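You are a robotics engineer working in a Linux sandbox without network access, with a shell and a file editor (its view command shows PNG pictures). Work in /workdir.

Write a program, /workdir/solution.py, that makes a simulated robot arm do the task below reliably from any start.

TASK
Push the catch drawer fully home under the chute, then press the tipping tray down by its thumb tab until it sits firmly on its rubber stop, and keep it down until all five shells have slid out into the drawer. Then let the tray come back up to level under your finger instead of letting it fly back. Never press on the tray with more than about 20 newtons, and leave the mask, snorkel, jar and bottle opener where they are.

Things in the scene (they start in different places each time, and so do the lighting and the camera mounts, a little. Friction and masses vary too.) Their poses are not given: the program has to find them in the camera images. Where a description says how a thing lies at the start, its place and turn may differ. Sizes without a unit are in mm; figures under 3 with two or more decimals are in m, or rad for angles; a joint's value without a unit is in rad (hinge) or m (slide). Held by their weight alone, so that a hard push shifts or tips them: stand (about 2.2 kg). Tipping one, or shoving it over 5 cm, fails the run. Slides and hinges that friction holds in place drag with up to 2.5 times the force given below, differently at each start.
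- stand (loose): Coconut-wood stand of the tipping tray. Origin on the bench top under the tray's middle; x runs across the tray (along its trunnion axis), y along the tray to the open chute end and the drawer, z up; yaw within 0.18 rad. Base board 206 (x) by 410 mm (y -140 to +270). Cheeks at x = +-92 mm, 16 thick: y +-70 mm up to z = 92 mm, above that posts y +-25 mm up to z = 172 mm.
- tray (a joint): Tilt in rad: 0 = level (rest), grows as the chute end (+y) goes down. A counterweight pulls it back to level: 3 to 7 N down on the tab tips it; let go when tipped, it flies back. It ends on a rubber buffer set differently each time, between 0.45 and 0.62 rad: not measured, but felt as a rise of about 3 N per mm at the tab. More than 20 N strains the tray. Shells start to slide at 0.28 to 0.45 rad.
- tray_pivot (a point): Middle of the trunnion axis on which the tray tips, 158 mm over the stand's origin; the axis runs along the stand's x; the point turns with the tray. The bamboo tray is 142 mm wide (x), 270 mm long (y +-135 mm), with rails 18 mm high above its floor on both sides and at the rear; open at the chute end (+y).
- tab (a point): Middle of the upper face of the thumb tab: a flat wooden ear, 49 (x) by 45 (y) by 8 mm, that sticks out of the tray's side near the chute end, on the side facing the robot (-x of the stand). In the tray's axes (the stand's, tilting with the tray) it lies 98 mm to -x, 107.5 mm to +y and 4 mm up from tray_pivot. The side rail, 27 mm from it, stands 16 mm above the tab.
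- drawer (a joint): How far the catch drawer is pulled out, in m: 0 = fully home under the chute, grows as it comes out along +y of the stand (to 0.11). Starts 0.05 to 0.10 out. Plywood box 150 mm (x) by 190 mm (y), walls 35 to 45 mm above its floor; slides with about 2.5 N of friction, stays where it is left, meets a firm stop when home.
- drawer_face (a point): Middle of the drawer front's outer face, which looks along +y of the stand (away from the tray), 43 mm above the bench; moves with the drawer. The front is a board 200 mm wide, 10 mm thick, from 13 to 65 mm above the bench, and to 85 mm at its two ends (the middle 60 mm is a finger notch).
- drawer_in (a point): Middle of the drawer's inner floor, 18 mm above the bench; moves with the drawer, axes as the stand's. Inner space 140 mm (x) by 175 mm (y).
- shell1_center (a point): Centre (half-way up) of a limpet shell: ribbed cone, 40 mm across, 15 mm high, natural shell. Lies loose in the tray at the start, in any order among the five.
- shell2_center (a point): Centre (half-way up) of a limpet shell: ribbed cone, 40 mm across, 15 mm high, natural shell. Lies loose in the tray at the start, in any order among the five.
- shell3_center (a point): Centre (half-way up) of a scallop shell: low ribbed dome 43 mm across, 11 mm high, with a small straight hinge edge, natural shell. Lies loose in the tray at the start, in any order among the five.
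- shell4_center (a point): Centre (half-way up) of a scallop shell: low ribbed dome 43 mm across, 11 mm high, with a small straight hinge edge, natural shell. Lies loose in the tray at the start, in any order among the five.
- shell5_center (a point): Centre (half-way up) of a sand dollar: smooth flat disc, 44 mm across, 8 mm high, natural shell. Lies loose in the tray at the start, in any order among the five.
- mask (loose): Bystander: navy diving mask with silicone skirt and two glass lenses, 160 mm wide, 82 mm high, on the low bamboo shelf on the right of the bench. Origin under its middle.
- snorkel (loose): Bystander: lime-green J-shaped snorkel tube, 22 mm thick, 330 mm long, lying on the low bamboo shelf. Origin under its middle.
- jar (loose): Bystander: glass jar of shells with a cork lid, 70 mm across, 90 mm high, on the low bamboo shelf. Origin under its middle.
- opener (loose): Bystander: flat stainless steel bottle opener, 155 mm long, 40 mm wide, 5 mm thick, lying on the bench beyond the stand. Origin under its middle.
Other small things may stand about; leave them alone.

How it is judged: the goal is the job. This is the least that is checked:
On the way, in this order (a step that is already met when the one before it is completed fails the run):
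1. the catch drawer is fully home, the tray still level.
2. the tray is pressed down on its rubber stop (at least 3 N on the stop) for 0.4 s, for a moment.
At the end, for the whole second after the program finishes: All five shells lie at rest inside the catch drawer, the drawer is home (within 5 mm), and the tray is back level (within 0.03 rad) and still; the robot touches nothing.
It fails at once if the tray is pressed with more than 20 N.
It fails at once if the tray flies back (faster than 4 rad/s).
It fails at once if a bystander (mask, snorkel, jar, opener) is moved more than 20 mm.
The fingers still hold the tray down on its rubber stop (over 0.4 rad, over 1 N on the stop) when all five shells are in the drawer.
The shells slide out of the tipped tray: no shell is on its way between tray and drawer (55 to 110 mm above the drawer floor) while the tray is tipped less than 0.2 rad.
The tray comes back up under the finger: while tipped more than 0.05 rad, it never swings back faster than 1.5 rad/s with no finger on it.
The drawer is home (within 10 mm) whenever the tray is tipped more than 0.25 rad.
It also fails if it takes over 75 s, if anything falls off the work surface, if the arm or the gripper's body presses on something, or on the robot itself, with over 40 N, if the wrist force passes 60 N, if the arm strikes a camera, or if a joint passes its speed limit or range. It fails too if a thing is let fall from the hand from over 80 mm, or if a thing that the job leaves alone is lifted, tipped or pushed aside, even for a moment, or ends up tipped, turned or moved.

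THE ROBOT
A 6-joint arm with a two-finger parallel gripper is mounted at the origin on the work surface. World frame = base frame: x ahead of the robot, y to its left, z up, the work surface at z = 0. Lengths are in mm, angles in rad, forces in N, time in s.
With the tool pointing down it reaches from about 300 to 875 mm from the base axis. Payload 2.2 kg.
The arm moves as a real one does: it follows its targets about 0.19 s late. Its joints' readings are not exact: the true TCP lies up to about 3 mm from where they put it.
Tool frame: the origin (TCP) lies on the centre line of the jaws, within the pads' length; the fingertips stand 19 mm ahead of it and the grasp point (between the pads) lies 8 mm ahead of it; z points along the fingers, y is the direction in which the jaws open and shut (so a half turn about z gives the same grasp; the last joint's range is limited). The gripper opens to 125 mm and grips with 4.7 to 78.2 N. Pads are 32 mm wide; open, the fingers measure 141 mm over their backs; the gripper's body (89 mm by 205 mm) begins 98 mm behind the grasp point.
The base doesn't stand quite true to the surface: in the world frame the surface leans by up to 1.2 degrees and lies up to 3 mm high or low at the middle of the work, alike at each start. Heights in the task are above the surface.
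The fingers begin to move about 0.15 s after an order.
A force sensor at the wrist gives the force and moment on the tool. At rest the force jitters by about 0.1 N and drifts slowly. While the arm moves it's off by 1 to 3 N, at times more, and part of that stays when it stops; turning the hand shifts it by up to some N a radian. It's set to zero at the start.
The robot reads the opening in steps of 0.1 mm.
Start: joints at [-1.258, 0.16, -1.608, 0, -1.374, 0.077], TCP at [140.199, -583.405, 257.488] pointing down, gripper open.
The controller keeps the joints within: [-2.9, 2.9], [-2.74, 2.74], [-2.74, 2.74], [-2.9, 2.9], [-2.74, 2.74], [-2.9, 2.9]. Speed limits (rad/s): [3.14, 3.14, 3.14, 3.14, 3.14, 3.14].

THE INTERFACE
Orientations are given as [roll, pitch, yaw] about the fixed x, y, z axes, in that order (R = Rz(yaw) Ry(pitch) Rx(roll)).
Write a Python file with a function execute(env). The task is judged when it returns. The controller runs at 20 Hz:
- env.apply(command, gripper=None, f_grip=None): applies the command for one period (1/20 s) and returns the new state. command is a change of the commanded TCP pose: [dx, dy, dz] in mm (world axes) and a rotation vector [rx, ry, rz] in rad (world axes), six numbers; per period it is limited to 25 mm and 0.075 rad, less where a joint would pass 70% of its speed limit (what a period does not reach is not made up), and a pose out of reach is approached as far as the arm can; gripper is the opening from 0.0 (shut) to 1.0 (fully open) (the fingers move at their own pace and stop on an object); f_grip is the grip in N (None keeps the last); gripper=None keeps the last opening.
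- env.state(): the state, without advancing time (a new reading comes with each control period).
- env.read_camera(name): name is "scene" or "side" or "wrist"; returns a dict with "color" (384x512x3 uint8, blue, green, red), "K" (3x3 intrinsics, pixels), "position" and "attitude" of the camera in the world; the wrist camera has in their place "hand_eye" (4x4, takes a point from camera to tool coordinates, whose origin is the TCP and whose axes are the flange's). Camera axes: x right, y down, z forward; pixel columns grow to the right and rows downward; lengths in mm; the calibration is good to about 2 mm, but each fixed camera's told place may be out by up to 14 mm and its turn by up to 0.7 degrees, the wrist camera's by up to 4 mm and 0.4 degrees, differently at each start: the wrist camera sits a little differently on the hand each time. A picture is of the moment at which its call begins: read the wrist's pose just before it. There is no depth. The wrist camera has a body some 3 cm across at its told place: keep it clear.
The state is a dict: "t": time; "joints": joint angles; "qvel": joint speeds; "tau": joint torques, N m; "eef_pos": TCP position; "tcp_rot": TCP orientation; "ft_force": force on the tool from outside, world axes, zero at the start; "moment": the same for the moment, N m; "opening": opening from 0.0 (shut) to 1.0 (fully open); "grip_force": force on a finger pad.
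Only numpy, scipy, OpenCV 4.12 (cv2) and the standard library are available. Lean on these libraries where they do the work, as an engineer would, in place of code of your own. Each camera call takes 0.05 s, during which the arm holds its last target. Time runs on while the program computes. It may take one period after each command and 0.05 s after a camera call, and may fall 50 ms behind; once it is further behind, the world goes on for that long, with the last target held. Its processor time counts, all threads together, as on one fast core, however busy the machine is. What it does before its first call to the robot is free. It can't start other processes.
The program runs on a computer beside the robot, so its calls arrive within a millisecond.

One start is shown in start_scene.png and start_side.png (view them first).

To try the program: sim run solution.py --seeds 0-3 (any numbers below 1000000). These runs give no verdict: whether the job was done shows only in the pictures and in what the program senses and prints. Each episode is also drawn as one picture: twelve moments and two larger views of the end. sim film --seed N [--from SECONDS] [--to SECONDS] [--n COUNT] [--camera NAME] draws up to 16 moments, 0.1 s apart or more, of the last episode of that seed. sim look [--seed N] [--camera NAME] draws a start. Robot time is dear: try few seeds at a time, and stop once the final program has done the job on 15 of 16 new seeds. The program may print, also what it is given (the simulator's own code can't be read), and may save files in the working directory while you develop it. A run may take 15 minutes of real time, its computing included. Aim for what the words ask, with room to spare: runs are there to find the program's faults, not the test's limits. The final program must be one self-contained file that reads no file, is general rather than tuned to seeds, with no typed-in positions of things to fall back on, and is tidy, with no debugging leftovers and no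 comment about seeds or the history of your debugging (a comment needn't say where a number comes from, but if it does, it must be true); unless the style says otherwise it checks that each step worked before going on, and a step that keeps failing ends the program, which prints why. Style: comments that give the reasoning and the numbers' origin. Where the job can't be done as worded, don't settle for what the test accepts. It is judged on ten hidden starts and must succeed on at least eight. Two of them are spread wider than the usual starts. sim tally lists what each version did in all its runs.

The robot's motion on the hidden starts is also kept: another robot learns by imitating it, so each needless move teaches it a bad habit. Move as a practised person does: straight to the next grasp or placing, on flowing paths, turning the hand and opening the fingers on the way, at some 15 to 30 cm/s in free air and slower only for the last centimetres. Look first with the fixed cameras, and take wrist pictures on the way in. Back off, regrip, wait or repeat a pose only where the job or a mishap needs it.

View /workdir/start_scene.png

View /workdir/start_side.png

```bash
cd /workdir; ls -la; sim --help; sim run --help; sim look --help; sim film --help; nproc; python3 -c "import scipy,numpy;print(scipy.__version__,numpy.__version__)"
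```

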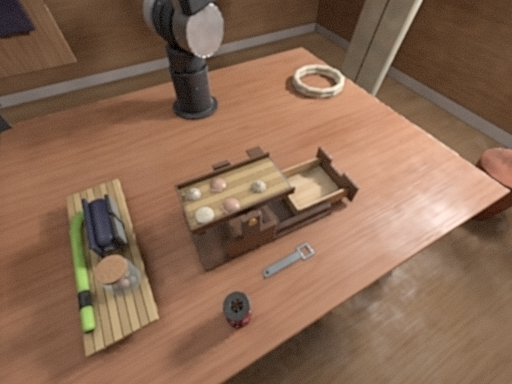

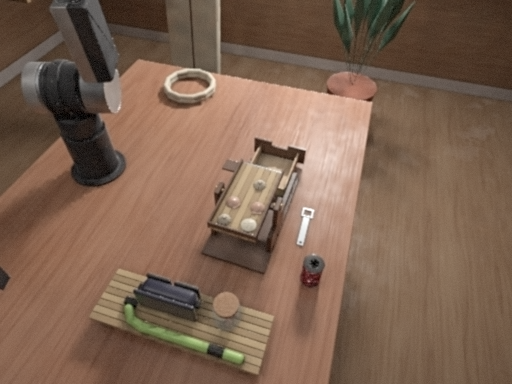

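```text
total 556
drwxr-xr-x  3 agent agent   4096 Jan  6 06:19 .
drwxr-xr-x 23 root  root    4096 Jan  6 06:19 ..
drwxr-xr-x  2 agent agent   4096 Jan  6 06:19 pics
-rw-r--r--  1 agent agent 281386 Jan  1  1970 start_scene.png
-rw-r--r--  1 agent agent 273266 Jan  1  1970 start_side.png
usage: sim [-h] {run,look,film,tally} ...

positional arguments:
  {run,look,film,tally}

options:
  -h, --help            show this help message and exit
usage: sim run [-h] [--seeds SEEDS] [--film] program

positional arguments:
  program

options:
  -h, --help     show this help message and exit
  --seeds SEEDS
  --film
usage: sim look [-h] [--seed SEED] [--camera CAMERA]

options:
  -h, --help       show this help message and exit
  --seed SEED
  --camera CAMERA
usage: sim film [-h] [--seed SEED] [--from START] [--to STOP] [--n N]
                [--camera CAMERA]

options:
  -h, --help       show this help message and exit
  --seed SEED
  --from START
  --to STOP
  --n N
  --camera CAMERA
4
1.16.1 2.3.5
```

```bash
cd /workdir; ls pics; mkdir -p data; cat > grab.py <<'E'
import numpy as np, pickle, time, os
def execute(env):
    s=env.state()
    d={'state':s}
    for n in ('scene','side','wrist'):
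        d[n]=env.read_camera(n)
    k=len(os.listdir('/workdir/data'))
    pickle.dump(d,open('/workdir/data/s%03d.pkl'%k,'wb'))
    print(k,s)
    for n in ('scene','side','wrist'):
        print(n,{a:np.round(b,3).tolist() for a,b in d[n].items() if a!='color'})
E
time sim run grab.py --seeds 0-1; time sim look --seed 3; ls pics data
```

```text
seed 0: ran (1.45 s)
  peaks (forces smoothed over 0.04 s; joint_speed as a share of its limit): {'wrist_N': 0.84, 'joint_speed': 0.0}
  printed:
    1 {'t': 0.0, 'joints': array([-1.25818834,  0.16618911, -1.61778415,  0.0023749 , -1.37378538,
            0.07668024]), 'qvel': array([-0.00025204,  0.00634119, -0.01096229,  0.00159746, -0.00422422,
            0.00018256]), 'tau': array([-1.49319711e-01, -3.91685874e+01,  3.00819914e+01, -1.83240142e+00,
           -8.92805808e-02,  2.61897502e-03]), 'eef_pos': array([ 139.42265838, -577.94940573,  248.42833079]), 'tcp_rot': array([-3.14051657,  0.01629685, -1.3353435 ]), 'ft_force': array([0., 0., 0.]), 'moment': array([-6.94845687e-05, -9.77670080e-04,  5.91402799e-04]), 'grip_force': 0.0, 'opening': 0.9999840051183622}
    scene {'K': [[254.793, 0.0, 255.128], [0.0, 254.793, 187.8], [0.0, 0.0, 1.0]], 'position': [997.77, -277.519, 700.584], 'attitude': [-2.48, -0.017, 1.059]}
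    side {'K': [[360.732, 0.0, 250.594], [0.0, 360.732, 193.45], [0.0, 0.0, 1.0]], 'position': [798.609, -788.487, 976.631], 'attitude': [-2.412, 0.015, 0.227]}
    wrist {'K': [[341.454, 0.0, 261.552], [0.0, 341.454, 195.102], [0.0, 0.0, 1.0]], 'hand_eye': [[0.001, -0.975, -0.222, 70.589], [1.0, 0.001, 0.001, 12.862], [-0.001, -0.222, 0.975, -185.385], [0.0, 0.0, 0.0, 1.0]]}
seed 1: ran (1.45 s)
  peaks (forces smoothed over 0.04 s; joint_speed as a share of its limit): {'wrist_N': 0.84, 'joint_speed': 0.0}
  printed:
    0 {'t': 0.0, 'joints': array([-1.2581802 ,  0.16619657, -1.6177955 ,  0.0023668 , -1.37378308,
            0.07670177]), 'qvel': array([-0.00090448,  0.00680112, -0.01082314,  0.00195086, -0.00240869,
            0.00100578]), 'tau': array([-1.47412962e-01, -3.91801175e+01,  3.00863433e+01, -1.83109562e+00,
           -7.95642101e-02,  7.28998960e-03]), 'eef_pos': array([ 139.42290856, -577.9441684 ,  248.41840657]), 'tcp_rot': array([-3.14052609,  0.01631272, -1.33535533]), 'ft_force': array([0., 0., 0.]), 'moment': array([0.01133175, 0.00755407, 0.00426993]), 'grip_force': 0.0, 'opening': 0.9999840051183622}
    scene {'K': [[254.793, 0.0, 255.128], [0.0, 254.793, 187.8], [0.0, 0.0, 1.0]], 'position': [985.359, -254.349, 693.682], 'attitude': [-2.543, -0.002, 1.042]}
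    side {'K': [[360.732, 0.0, 250.594], [0.0, 360.732, 193.45], [0.0, 0.0, 1.0]], 'position': [815.3, -791.844, 973.32], 'attitude': [-2.398, 0.009, 0.266]}
    wrist {'K': [[341.454, 0.0, 261.552], [0.0, 341.454, 195.102], [0.0, 0.0, 1.0]], 'hand_eye': [[0.001, -0.975, -0.222, 70.59], [1.0, 0.001, 0.001, 12.86], [-0.001, -0.222, 0.975, -185.381], [0.0, 0.0, 0.0, 1.0]]}
2 run
picture: /workdir/pics/look_1.png
data:
s000.pkl
s001.pkl

pics:
look_1.png

real	0m3.045s
user	0m0.024s
sys	0m0.004s

real	0m1.889s
user	0m0.017s
sys	0m0.013s
```

View /workdir/pics/look_1.png

```bash
cd /workdir; cat > v.py <<'E'
import pickle,cv2,numpy as np
rows=[]
for k in (0,1):
    d=pickle.load(open('data/s%03d.pkl'%k,'rb'))
    rows.append(np.hstack([cv2.resize(d['scene']['color'][100:320,130:400],None,fx=3.5,fy=3.5,interpolation=cv2.INTER_CUBIC),cv2.resize(d['side']['color'][90:310,140:380],None,fx=3.5,fy=3.5,interpolation=cv2.INTER_CUBIC)]))
cv2.imwrite('pics/v.png',np.vstack(rows))
cv2.imwrite('pics/w.png',d['wrist']['color'])
E
python3 v.py
```

View /workdir/pics/v.png

View /workdir/pics/w.png

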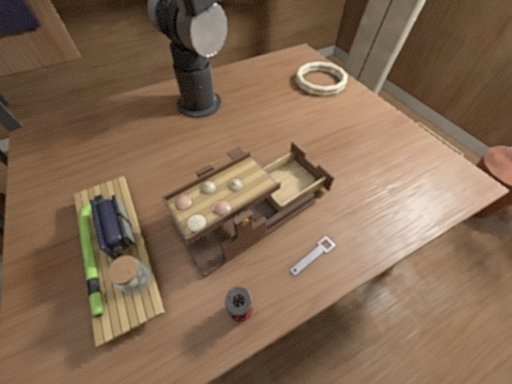

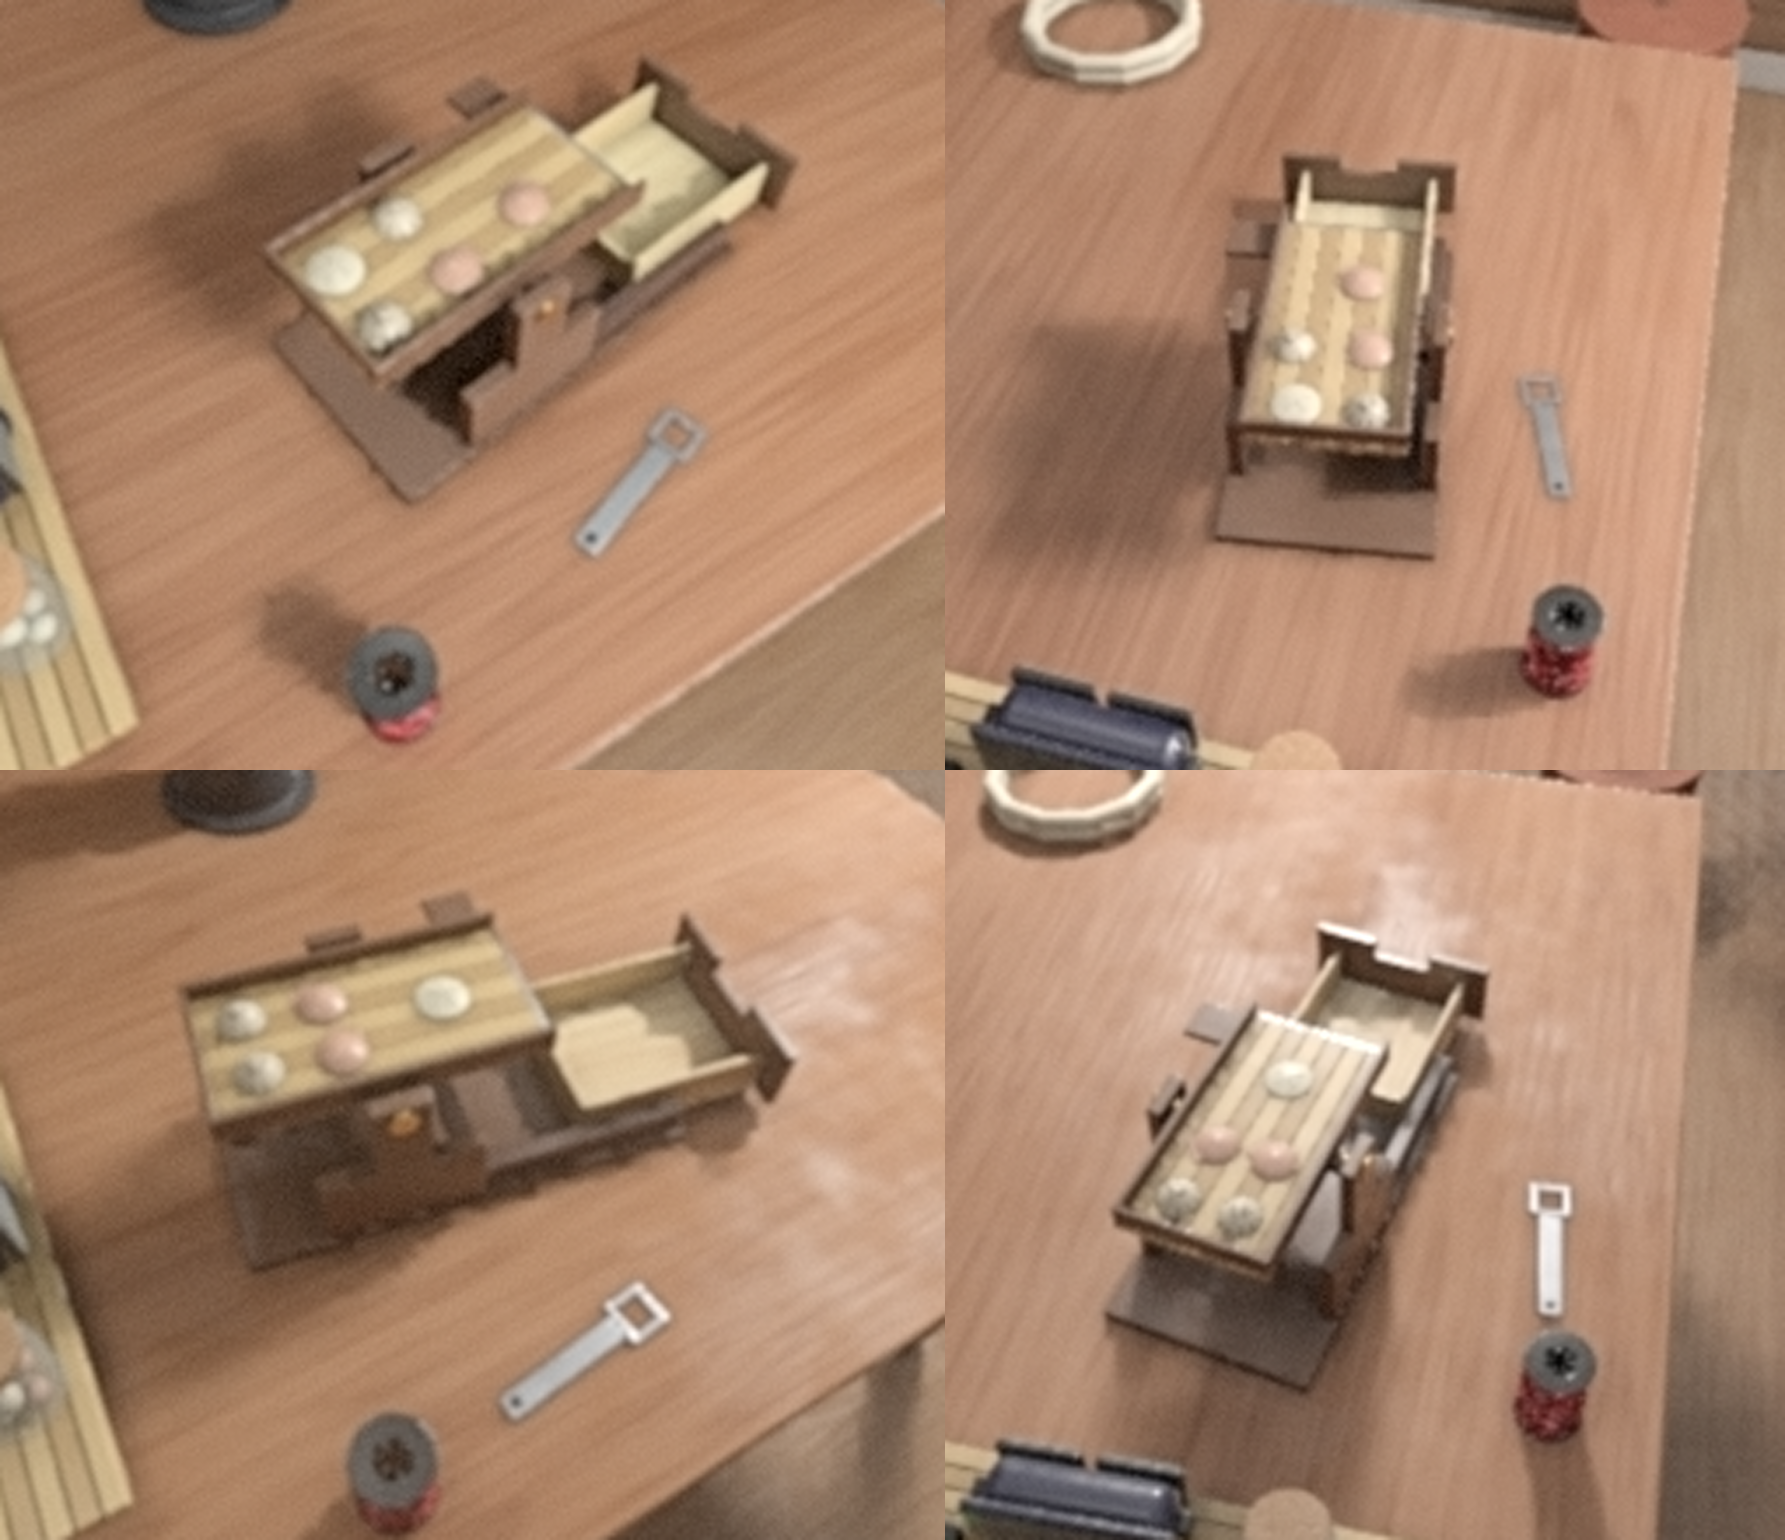

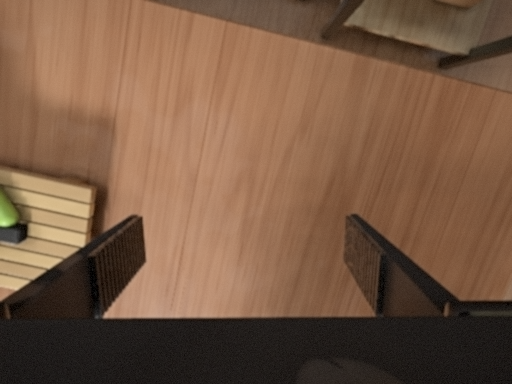

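```bash
cd /workdir; sed -i '/print/d;/for n in (.scene.,.side.,.wrist.):$/{x;s/^/x/;/xx/{x;d};x}' grab.py; cat grab.py; sim run grab.py --seeds 2-9 | grep -c ran; ls data
cat > r.py <<'E'
import pickle,cv2,numpy as np,glob
from scipy.spatial.transform import Rotation as Rot
def rect(c,z):
    R=Rot.from_euler('xyz',c['attitude']).as_matrix();p=np.array(c['position'])
    A=np.array([[2,0,300],[0,2,-450],[0,0,z]],float);A[:,2]-=p
    H=np.array(c['K'])@R.T@A
    return cv2.warpPerspective(c['color'],H,(280,450),flags=cv2.INTER_LINEAR|cv2.WARP_INVERSE_MAP)
ims=[]
for f in sorted(glob.glob('data/s*.pkl')):
    d=pickle.load(open(f,'rb'))
    a=[rect(d[n],160) for n in('scene','side')]
    b=[]
    for i in a:
        l=np.log(i.astype(np.float32)+8)
        y=(l[...,1]-l[...,2])*0.75+(l[...,1]-l[...,0])*0.5
        b.append(cv2.cvtColor(np.clip(100+y*600,0,255).astype(np.uint8),cv2.COLOR_GRAY2BGR))
    ims.append(np.hstack([a[0],b[0],b[1]]))
ims=[cv2.resize(i,None,fx=.75,fy=.75) for i in ims]+[np.zeros((338,630,3),np.uint8)]*2
cv2.imwrite('pics/v.png',np.vstack([np.hstack(ims[i:i+3]) for i in range(0,12,3)]))
E
python3 r.py
```

View /workdir/pics/v.png

```text
import numpy as np, pickle, time, os
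def execute(env):
    s=env.state()
    d={'state':s}
    for n in ('scene','side','wrist'):
        d[n]=env.read_camera(n)
    k=len(os.listdir('/workdir/data'))
    pickle.dump(d,open('/workdir/data/s%03d.pkl'%k,'wb'))
8
s000.pkl
s001.pkl
s002.pkl
s003.pkl
s004.pkl
s005.pkl
s006.pkl
s007.pkl
s008.pkl
s009.pkl
```

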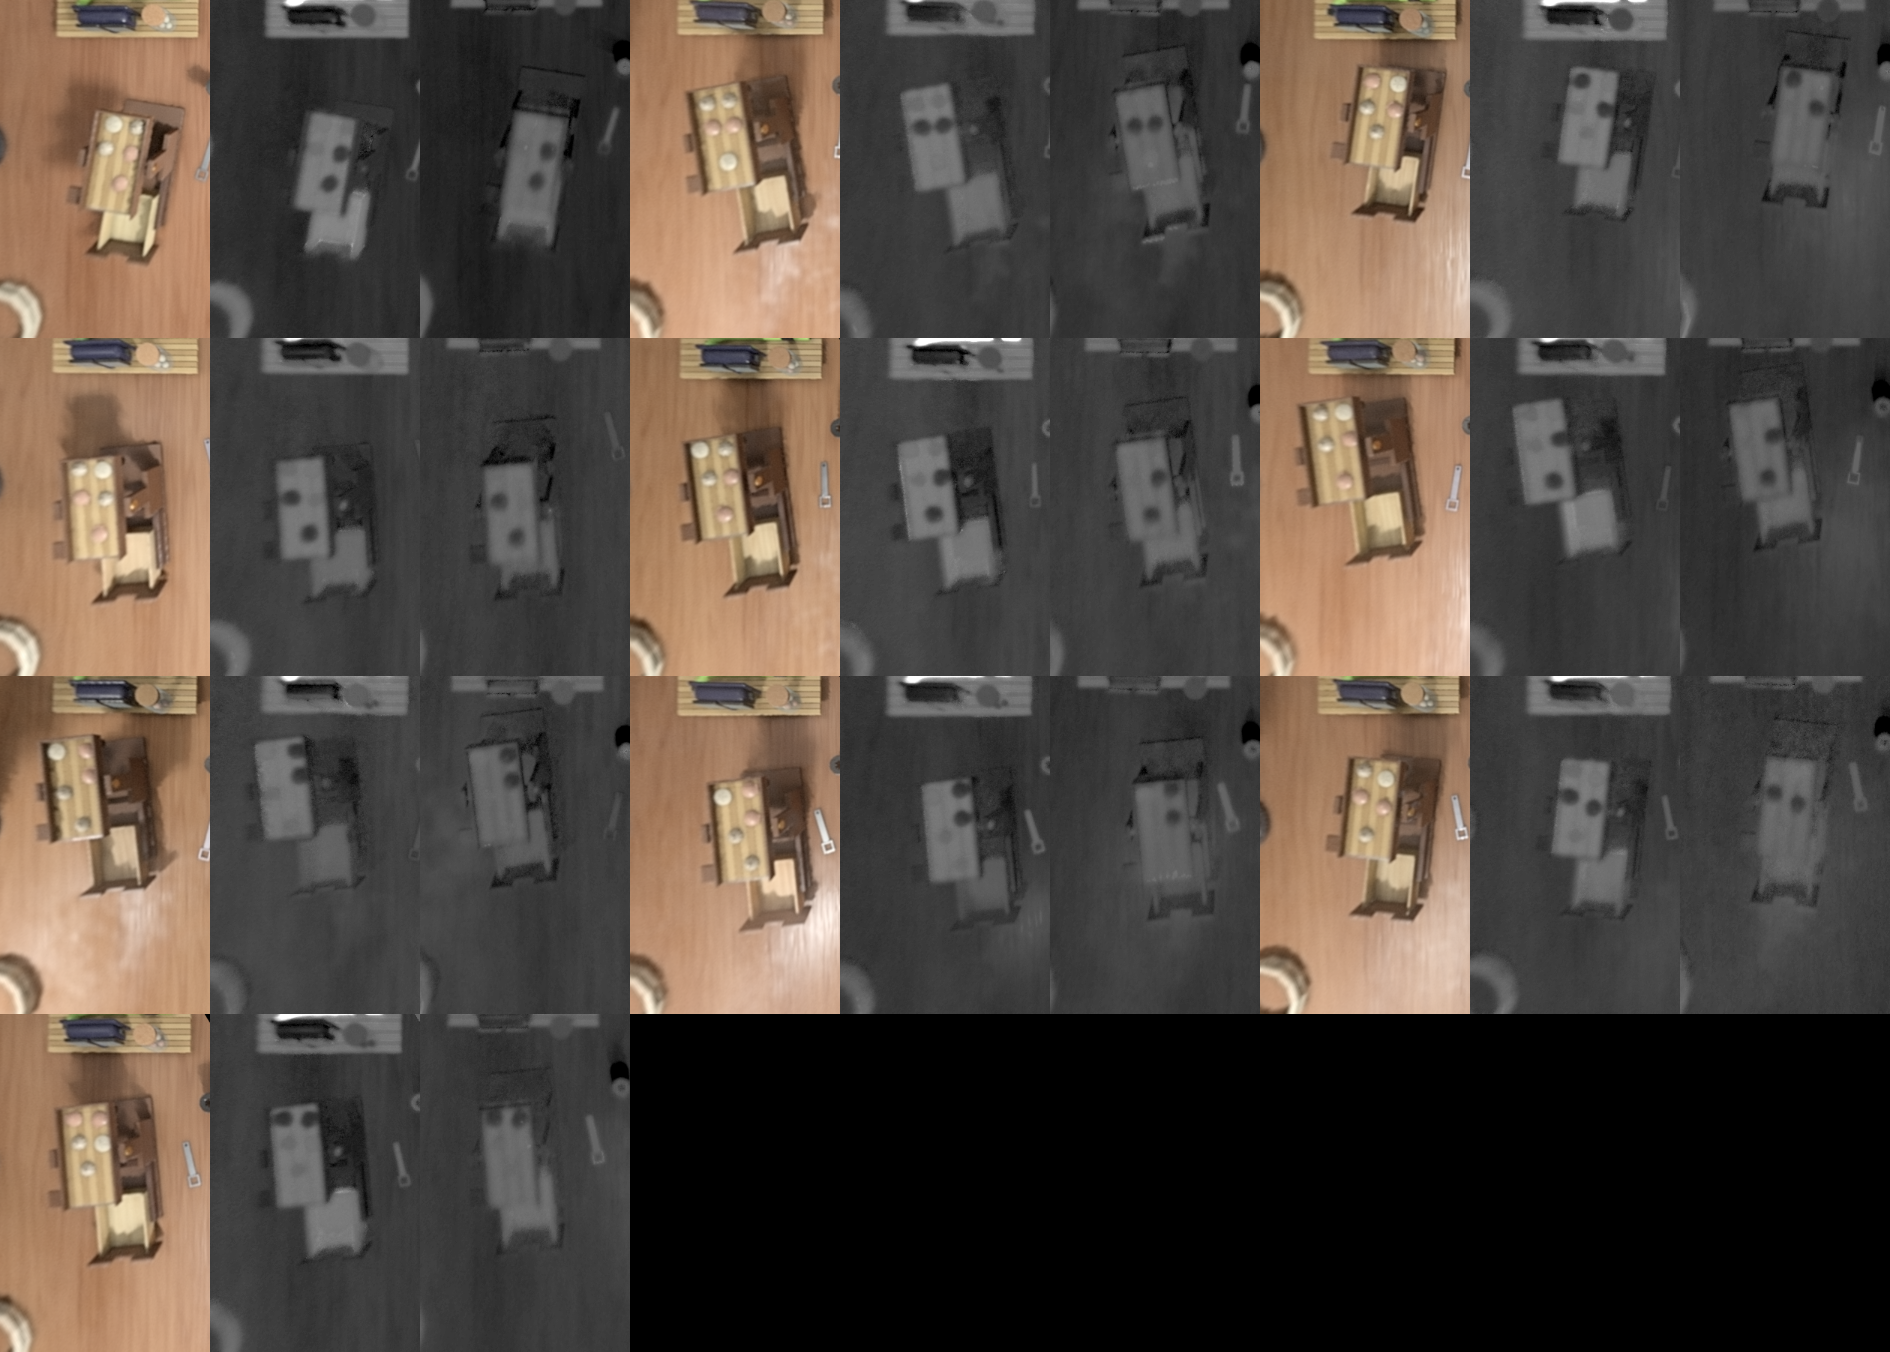

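```bash
cd /workdir; cat > co.py <<'E'
import numpy as np, cv2
from scipy.spatial.transform import Rotation as Rot
def coarse(cams):
    S=4.;x0,y0=250,-500
    maps=[]
    for c in cams:
        R=Rot.from_euler('xyz',c['attitude']).as_matrix();p=np.array(c['position'])
        A=np.array([[S,0,x0],[0,S,y0],[0,0,160]],float);A[:,2]-=p
        i=cv2.warpPerspective(c['color'],np.array(c['K'])@R.T@A,(165,240),flags=cv2.INTER_LINEAR|cv2.WARP_INVERSE_MAP,borderMode=cv2.BORDER_REPLICATE)
        l=np.log(i.astype(np.float32)+8)
        maps.append(1.25*l[...,1]-.75*l[...,2]-.5*l[...,0])
    best=(-1,)
    u,v=np.meshgrid(np.arange(-32,33)*S,np.arange(-45,46)*S)
    for yaw in np.arange(-.36,.361,.04):
        a=u*np.cos(yaw)+v*np.sin(yaw);b=-u*np.sin(yaw)+v*np.cos(yaw)
        T=((abs(a)<62)&(abs(b)<130)).astype(np.float32)
        sc=sum(cv2.matchTemplate(m,T,cv2.TM_CCOEFF_NORMED) for m in maps)/2
        _,m,_,l=cv2.minMaxLoc(sc)
        if m>best[0]:best=(m,x0+(l[0]+32)*S,y0+(l[1]+45)*S,yaw)
    return best
E
python3 -c "
from co import *
import pickle,glob,time
for f in sorted(glob.glob('data/s*.pkl')):
    d=pickle.load(open(f,'rb'));t=time.time();print(np.round(coarse([d['scene'],d['side']]),3),np.round(coarse([d['scene']]),3),np.round(coarse([d['side']]),3),time.time()-t)
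"
(cat co.py; cat <<'E'
import pickle,os
def execute(env):
    s=env.state(); d={'state':s,'w':[],'log':[]}
    for n in ('scene','side'): d[n]=env.read_camera(n)
    m,x,y,yaw=coarse([d['scene'],d['side']])
    print(m,x,y,yaw)
    Rs=Rot.from_euler('z',yaw)
    cp=np.array([140.199, -583.405, 257.488]); cR=Rot.from_euler('xyz',env.state()['tcp_rot'])
    print(env.state())
    cp=env.state()['eef_pos'].copy()
    def go(p,R,T,pics=0):
        nonlocal cp,cR
        p0=cp.copy();R0=cR;n=int(T*20);rv=(R*R0.inv()).as_rotvec()
        for i in range(1,n+1):
            u=i/n;u=u*u*(3-2*u)
            q=p0+(p-p0)*u;Q=Rot.from_rotvec(rv*u)*R0
            s=env.apply(np.r_[q-cp,(Q*cR.inv()).as_rotvec()],gripper=0.)
            cp,cR=q,Q
            d['log'].append((cp,s))
            if pics and i%pics==0: d['w'].append((env.state(),env.read_camera('wrist')))
    W=lambda *p:np.array([x,y,0])+Rs.apply(p)
    RA=Rot.from_euler('xyz',[np.pi,0,yaw-np.pi/2])
    go(W(-60,-60,280),RA,3.5,10)
    go(cp,RA,.6,12)
    go(W(0,300,260),RA,2,8)
    go(W(0,430,130),RA,1.5,10)
    go(cp,RA,.6,12)
    go(cp+[0,0,10],RA,.05);go(cp,RA,.8)
    for i in range(15): go(cp+[0,0,2],RA,.05)
    go(cp,RA,.8)
    pickle.dump(d,open('/workdir/data/f%03d.pkl'%len(os.listdir('/workdir/data')),'wb'))
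E
) > fly.py; sim run fly.py --seeds 0; ls data pics
```

```text
[ 6.91e-01  6.06e+02 -1.20e+01  1.60e-01] [ 3.37e-01  6.22e+02  1.04e+02 -3.60e-01] [3.78e-01 5.98e+02 1.20e+01 1.20e-01] 0.04478788375854492
[ 6.93e-01  5.50e+02 -8.40e+01 -1.60e-01] [ 3.91e-01  5.46e+02 -8.80e+01 -1.60e-01] [ 3.22e-01  5.58e+02 -8.00e+01 -1.60e-01] 0.03938150405883789
[ 7.03e-01  6.18e+02 -1.36e+02  1.20e-01] [ 3.78e-01  6.14e+02 -1.40e+02  1.60e-01] [ 3.55e-01  6.18e+02 -1.00e+02  8.00e-02] 0.03928565979003906
[ 7.23e-01  5.46e+02  1.60e+01 -8.00e-02] [ 3.77e-01  5.46e+02  4.00e+00 -8.00e-02] [ 3.70e-01  5.42e+02  2.40e+01 -8.00e-02] 0.03742551803588867
[ 6.10e-01  5.38e+02 -4.80e+01 -1.20e-01] [ 3.63e-01  5.26e+02 -5.20e+01 -1.20e-01] [ 3.25e-01  5.54e+02 -4.40e+01 -1.20e-01] 0.0381922721862793
[ 6.72e-01  5.02e+02 -1.52e+02 -1.60e-01] [ 3.77e-01  4.90e+02 -1.48e+02 -1.60e-01] [ 3.33e-01  5.10e+02 -1.52e+02 -1.60e-01] 0.03603839874267578
[ 6.89e-01  4.94e+02 -1.44e+02 -2.00e-01] [ 4.08e-01  4.94e+02 -1.52e+02 -1.60e-01] [ 3.22e-01  5.06e+02 -1.32e+02 -1.60e-01] 0.03895401954650879
[ 7.43e-01  5.94e+02 -3.20e+01 -1.20e-01] [ 4.09e-01  5.90e+02 -3.60e+01 -1.20e-01] [ 3.58e-01  6.02e+02 -1.60e+01 -8.00e-02] 0.0388181209564209
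[ 6.99e-01  5.90e+02 -9.60e+01  8.00e-02] [ 3.77e-01  5.94e+02 -1.00e+02  1.20e-01] [ 3.36e-01  5.86e+02 -9.60e+01  8.00e-02] 0.04229259490966797
[ 6.70e-01  5.42e+02 -2.40e+01 -1.20e-01] [ 3.44e-01  5.30e+02 -7.60e+01 -8.00e-02] [ 3.93e-01  5.58e+02 -1.20e+01 -2.80e-01] 0.038086891174316406
seed 0: ran (12.85 s)
  peaks (forces smoothed over 0.04 s; joint_speed as a share of its limit): {'wrist_N': 2.0, 'joint_speed': 0.22}
  printed:
    0.6927404999732971 550.0 -84.0 -0.1600000000000001
    {'t': 0.1, 'joints': array([-1.25830487,  0.16651126, -1.61824024,  0.00240061, -1.37390184,
            0.07669594]), 'qvel': array([ 0.00150364, -0.0056514 ,  0.00795377, -0.00150237,  0.00429904,
            0.00012543]), 'tau': array([-1.66878942e-01, -3.92025116e+01,  3.00850692e+01, -1.83140903e+00,
           -1.08623837e-01,  1.23337959e-03]), 'eef_pos': array([ 139.2730695 , -577.68031412,  247.99680689]), 'tcp_rot': array([-3.14056071,  0.01719085, -1.33548163]), 'ft_force': array([-0.33226913,  0.07616699, -0.67517709]), 'moment': array([ 0.02023048,  0.0044764 , -0.00102525]), 'grip_force': 0.0, 'opening': 0.9999840051183622}
seed 0 drawn, picture: /workdir/pics/film_11_0.png
1 run
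data:
f010.pkl
s000.pkl
s001.pkl
s002.pkl
s003.pkl
s004.pkl
s005.pkl
s006.pkl
s007.pkl
s008.pkl
s009.pkl

pics:
film_11_0.png
look_1.png
v.png
w.png
```

```bash
cd /workdir; cat > v.py <<'E'
import pickle,cv2,numpy as np
np.set_printoptions(precision=2,suppress=True,linewidth=150)
d=pickle.load(open('data/f010.pkl','rb'))
ims=[w[1]['color'] for w in d['w']][3:]
ims+= [ims[0]*0]*(16-len(ims))
cv2.imwrite('pics/v.png',np.vstack([np.hstack(ims[i:i+4]) for i in range(0,16,4)]))
for i,(c,s) in enumerate(d['log']):
    if i%6==0 or i>160: print(i,round(s['t'],2),c,s['eef_pos']-c,s['ft_force'],s['tcp_rot'],round(s['opening'],2))
E
python3 v.py
```

View /workdir/pics/v.png

View /workdir/pics/film_11_0.png

```text
0 0.15 [ 139.48 -577.41  248.02] [-0.07 -0.54  0.4 ] [-0.01  0.15 -0.1 ] [-3.14  0.02 -1.34] 1.0
6 0.45 [ 148.85 -565.25  248.89] [ -6.54 -12.49   5.36] [-0.11 -0.45  0.38] [-3.14  0.01 -1.34] 0.65
12 0.8 [ 170.27 -537.43  250.9 ] [-11.17 -21.34   8.45] [-1.39 -0.4  -0.95] [ 3.14 -0.   -1.36] 0.01
18 1.1 [ 201.17 -497.3   253.79] [-17.43 -29.93   8.03] [-0.   -0.17 -1.04] [ 3.14 -0.   -1.39] 0.0
24 1.45 [ 238.96 -448.23  257.33] [-20.19 -35.01   8.01] [-0.13 -1.75 -0.84] [-3.14 -0.01 -1.43] 0.0
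30 1.8 [ 281.06 -393.57  261.27] [-16.1  -30.21   8.9 ] [ 0.82  2.29 -1.13] [-3.14 -0.01 -1.47] 0.0
36 2.1 [ 324.88 -336.67  265.37] [-23.59 -39.74   8.24] [ 0.31 -0.16  0.51] [-3.14 -0.01 -1.52] 0.0
42 2.45 [ 367.84 -280.89  269.39] [-20.29 -35.27   8.76] [-0.02 -0.36 -1.11] [-3.14 -0.01 -1.57] 0.0
48 2.75 [ 407.35 -229.58  273.09] [-22.26 -35.09   7.16] [ 1.83  1.3  -2.66] [-3.14 -0.01 -1.62] 0.0
54 3.1 [ 440.83 -186.1   276.22] [-17.79 -29.24   8.08] [ 2.32  0.66 -0.09] [-3.14 -0.01 -1.66] 0.0
60 3.45 [ 465.7  -153.81  278.55] [ -9.31 -17.99   8.73] [2.01 0.39 0.44] [-3.14 -0.02 -1.7 ] 0.0
66 3.75 [ 479.38 -136.05  279.83] [ -6.21 -14.84   8.83] [ 1.87 -0.38 -1.11] [ 3.14 -0.02 -1.72] 0.0
72 4.1 [ 481.21 -133.67  280.  ] [ 0.39 -6.41  9.36] [ 1.83 -0.64 -0.73] [ 3.14 -0.02 -1.73] 0.0
78 4.4 [ 481.21 -133.67  280.  ] [ 0.79 -5.98  9.5 ] [ 1.6  -0.51 -0.71] [ 3.14 -0.02 -1.73] 0.0
84 4.75 [ 483.08 -128.13  279.68] [ -0.89 -11.09   9.8 ] [ 1.53 -1.46 -0.44] [ 3.14 -0.02 -1.73] 0.0
90 5.1 [496.26 -89.03 277.42] [ -6.09 -24.78  10.6 ] [ 0.67  0.55 -2.05] [ 3.14 -0.02 -1.73] 0.0
96 5.4 [518.1  -24.25 273.67] [-12.22 -45.08  11.82] [ 0.52 -0.02 -2.42] [ 3.14 -0.02 -1.73] 0.0
102 5.75 [543.87  52.21 269.25] [-13.76 -49.9   12.  ] [ 1.96 -2.43  0.22] [ 3.14 -0.02 -1.73] 0.0
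108 6.1 [568.86 126.32 264.96] [-11.89 -43.76  10.9 ] [ 2.29 -1.21  0.06] [ 3.14 -0.02 -1.73] 0.0
114 6.45 [588.33 184.1  261.62] [ -6.1  -28.21   9.57] [ 2.62  1.56 -1.12] [ 3.14 -0.02 -1.73] 0.0
120 6.75 [597.58 211.53 260.04] [ -3.15 -19.09  10.02] [ 2.04 -0.63 -0.48] [ 3.14 -0.02 -1.73] 0.0
126 7.1 [599.33 221.67 250.37] [ -0.92 -14.7   17.84] [ 1.53 -0.84  0.4 ] [ 3.14 -0.02 -1.73] 0.0
132 7.45 [604.11 251.28 220.38] [ -1.54 -19.54  22.94] [ 1.79  1.39 -0.87] [ 3.14 -0.02 -1.73] 0.0
138 7.75 [610.21 289.1  182.08] [ -2.44 -27.72  31.78] [ 0.62 -0.59  0.05] [ 3.14 -0.02 -1.73] 0.0
144 8.1 [615.65 322.81 147.93] [ -2.27 -22.48  25.42] [ 1.66 -1.09 -0.11] [ 3.14 -0.02 -1.73] 0.0
150 8.4 [618.44 340.09 130.42] [ -0.69 -14.31  17.44] [ 1.73 -0.66 -0.18] [ 3.14 -0.02 -1.73] 0.0
156 8.75 [618.51 340.51 130.  ] [ 1.23 -6.17 10.37] [ 1.98 -0.59 -0.63] [ 3.14 -0.02 -1.73] 0.0
161 9.0 [618.51 340.51 130.  ] [ 1.11 -5.89  9.85] [ 1.69 -0.9  -0.51] [ 3.14 -0.02 -1.73] 0.0
162 9.05 [618.51 340.51 130.  ] [ 1.05 -5.84  9.77] [ 1.53 -1.01 -0.73] [ 3.14 -0.02 -1.73] 0.0
163 9.1 [618.51 340.51 130.  ] [ 1.03 -5.81  9.7 ] [ 1.53 -0.72 -0.64] [ 3.14 -0.02 -1.73] 0.0
164 9.2 [618.51 340.51 140.  ] [ 1.   -5.76 -0.38] [ 1.69 -0.9  -0.69] [ 3.14 -0.02 -1.73] 0.0
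165 9.25 [618.51 340.51 140.  ] [ 0.98 -5.71 -0.32] [ 1.59 -0.85 -1.08] [ 3.14 -0.02 -1.73] 0.0
166 9.3 [618.51 340.51 140.  ] [ 0.71 -5.83  0.81] [ 1.68 -0.98 -2.28] [ 3.14 -0.02 -1.73] 0.0
167 9.35 [618.51 340.51 140.  ] [ 0.73 -5.92  3.59] [ 1.8  -1.12 -1.16] [ 3.14 -0.02 -1.73] 0.0
168 9.4 [618.51 340.51 140.  ] [ 1.66 -5.35  6.63] [ 1.19 -0.71  0.83] [-3.14 -0.02 -1.73] 0.0
169 9.45 [618.51 340.51 140.  ] [ 2.07 -5.02  8.54] [ 1.98 -0.36  0.58] [-3.14 -0.02 -1.73] 0.0
170 9.5 [618.51 340.51 140.  ] [ 1.87 -5.18  9.17] [ 1.71 -0.62 -0.4 ] [-3.14 -0.02 -1.73] 0.0
171 9.55 [618.51 340.51 140.  ] [ 1.41 -5.51  9.1 ] [ 1.89 -0.87 -0.98] [ 3.14 -0.02 -1.73] 0.0
172 9.6 [618.51 340.51 140.  ] [ 1.16 -5.63  9.  ] [ 1.89 -0.92 -0.6 ] [ 3.14 -0.02 -1.73] 0.0
173 9.65 [618.51 340.51 140.  ] [ 1.13 -5.62  9.12] [ 1.82 -1.05 -0.65] [ 3.14 -0.02 -1.73] 0.0
174 9.7 [618.51 340.51 140.  ] [ 1.16 -5.63  9.22] [ 1.81 -0.84 -0.56] [ 3.14 -0.02 -1.73] 0.0
175 9.75 [618.51 340.51 140.  ] [ 1.07 -5.71  9.26] [ 1.6  -1.11 -0.74] [ 3.14 -0.02 -1.73] 0.0
176 9.8 [618.51 340.51 140.  ] [ 1.02 -5.71  9.29] [ 1.73 -0.75 -0.78] [ 3.14 -0.02 -1.73] 0.0
177 9.85 [618.51 340.51 140.  ] [ 1.03 -5.69  9.38] [ 1.89 -0.8  -0.47] [ 3.14 -0.02 -1.73] 0.0
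178 9.9 [618.51 340.51 140.  ] [ 1.05 -5.71  9.44] [ 1.66 -0.72 -0.73] [ 3.14 -0.02 -1.73] 0.0
179 9.95 [618.51 340.51 140.  ] [ 1.03 -5.73  9.46] [ 1.77 -0.84 -0.49] [ 3.14 -0.02 -1.73] 0.0
180 10.0 [618.51 340.51 140.  ] [ 1.02 -5.72  9.48] [ 1.82 -0.91 -0.59] [ 3.14 -0.02 -1.73] 0.0
181 10.05 [618.51 340.51 142.  ] [ 1.02 -5.72  7.51] [ 1.69 -0.9  -0.75] [ 3.14 -0.02 -1.73] 0.0
182 10.1 [618.51 340.51 144.  ] [ 0.94 -5.78  5.55] [ 2.07 -0.78 -0.57] [ 3.14 -0.02 -1.73] 0.0
183 10.15 [618.51 340.51 146.  ] [ 0.53 -6.03  3.79] [ 1.92 -0.27 -1.4 ] [ 3.14 -0.02 -1.73] 0.0
184 10.2 [618.51 340.51 148.  ] [ 0.22 -6.17  2.65] [ 1.47 -0.55 -1.66] [ 3.14 -0.02 -1.73] 0.0
185 10.25 [618.51 340.51 150.  ] [ 0.33 -6.07  2.31] [ 0.8  -0.48 -0.98] [ 3.14 -0.02 -1.73] 0.0
186 10.3 [618.51 340.51 152.  ] [ 0.65 -5.87  2.47] [ 1.98 -1.02 -0.4 ] [ 3.14 -0.02 -1.73] 0.0
187 10.35 [618.51 340.51 154.  ] [ 0.92 -5.72  2.7 ] [ 1.82 -1.34 -1.09] [ 3.14 -0.02 -1.73] 0.0
188 10.4 [618.51 340.51 156.  ] [ 1.03 -5.66  2.8 ] [ 1.47 -0.17 -0.51] [ 3.14 -0.02 -1.73] 0.0
189 10.45 [618.51 340.51 158.  ] [ 1.04 -5.65  2.77] [ 1.62 -0.04 -1.19] [ 3.14 -0.02 -1.73] 0.0
190 10.5 [618.51 340.51 160.  ] [ 0.99 -5.68  2.68] [ 1.95 -0.79 -0.2 ] [ 3.14 -0.02 -1.73] 0.0
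191 10.55 [618.51 340.51 162.  ] [ 0.97 -5.71  2.59] [ 2.11 -0.78 -0.46] [ 3.14 -0.02 -1.73] 0.0
192 10.6 [618.51 340.51 164.  ] [ 0.95 -5.72  2.53] [ 2.28 -0.97 -0.58] [ 3.14 -0.02 -1.73] 0.0
193 10.65 [618.51 340.51 166.  ] [ 0.94 -5.72  2.5 ] [ 2.28 -1.19 -0.21] [ 3.14 -0.02 -1.73] 0.0
194 10.7 [618.51 340.51 168.  ] [ 0.94 -5.74  2.47] [ 2.6  -1.01  0.01] [ 3.14 -0.02 -1.73] 0.0
195 10.75 [618.51 340.51 170.  ] [ 0.94 -5.73  2.46] [ 1.54 -1.28 -0.12] [ 3.14 -0.02 -1.73] 0.0
196 10.8 [618.51 340.51 170.  ] [ 0.95 -5.75  4.45] [ 1.1  -1.51 -0.6 ] [ 3.14 -0.02 -1.73] 0.0
197 10.85 [618.51 340.51 170.  ] [ 1.01 -5.69  6.38] [ 1.39 -1.28 -0.91] [ 3.14 -0.02 -1.73] 0.0
198 10.9 [618.51 340.51 170.  ] [ 1.16 -5.45  7.99] [ 2.32 -0.86 -0.33] [ 3.14 -0.02 -1.73] 0.0
199 10.95 [618.51 340.51 170.  ] [ 1.19 -5.3   8.9 ] [ 2.18 -0.69 -0.56] [ 3.14 -0.02 -1.73] 0.0
200 11.0 [618.51 340.51 170.  ] [ 1.06 -5.39  9.18] [ 2.09 -0.58 -0.98] [ 3.14 -0.02 -1.73] 0.0
201 11.05 [618.51 340.51 170.  ] [ 0.86 -5.56  9.12] [ 2.22 -0.61 -0.92] [ 3.14 -0.02 -1.73] 0.0
202 11.1 [618.51 340.51 170.  ] [ 0.7  -5.65  9.04] [ 1.77 -1.04 -1.14] [ 3.14 -0.02 -1.73] 0.0
203 11.15 [618.51 340.51 170.  ] [ 0.67 -5.64  9.09] [ 1.59 -0.64 -1.21] [ 3.14 -0.02 -1.73] 0.0
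204 11.2 [618.51 340.51 170.  ] [ 0.69 -5.63  9.17] [ 1.73 -0.57 -1.05] [ 3.14 -0.02 -1.73] 0.0
205 11.25 [618.51 340.51 170.  ] [ 0.67 -5.68  9.14] [ 1.75 -0.7  -0.95] [ 3.14 -0.02 -1.73] 0.0
206 11.3 [618.51 340.51 170.  ] [ 0.59 -5.7   9.05] [ 1.55 -0.85 -0.97] [ 3.14 -0.02 -1.73] 0.0
207 11.35 [618.51 340.51 170.  ] [ 0.59 -5.68  9.1 ] [ 1.43 -0.74 -1.1 ] [ 3.14 -0.02 -1.73] 0.0
208 11.4 [618.51 340.51 170.  ] [ 0.73 -5.61  9.25] [ 1.67 -0.82 -0.97] [ 3.14 -0.02 -1.73] 0.0
209 11.45 [618.51 340.51 170.  ] [ 0.84 -5.56  9.42] [ 1.63 -0.73 -1.08] [ 3.14 -0.02 -1.73] 0.0
210 11.5 [618.51 340.51 170.  ] [ 0.87 -5.54  9.47] [ 1.68 -0.58 -1.28] [ 3.14 -0.02 -1.73] 0.0
211 11.55 [618.51 340.51 170.  ] [ 0.84 -5.53  9.5 ] [ 1.81 -0.51 -0.98] [ 3.14 -0.02 -1.73] 0.0
```

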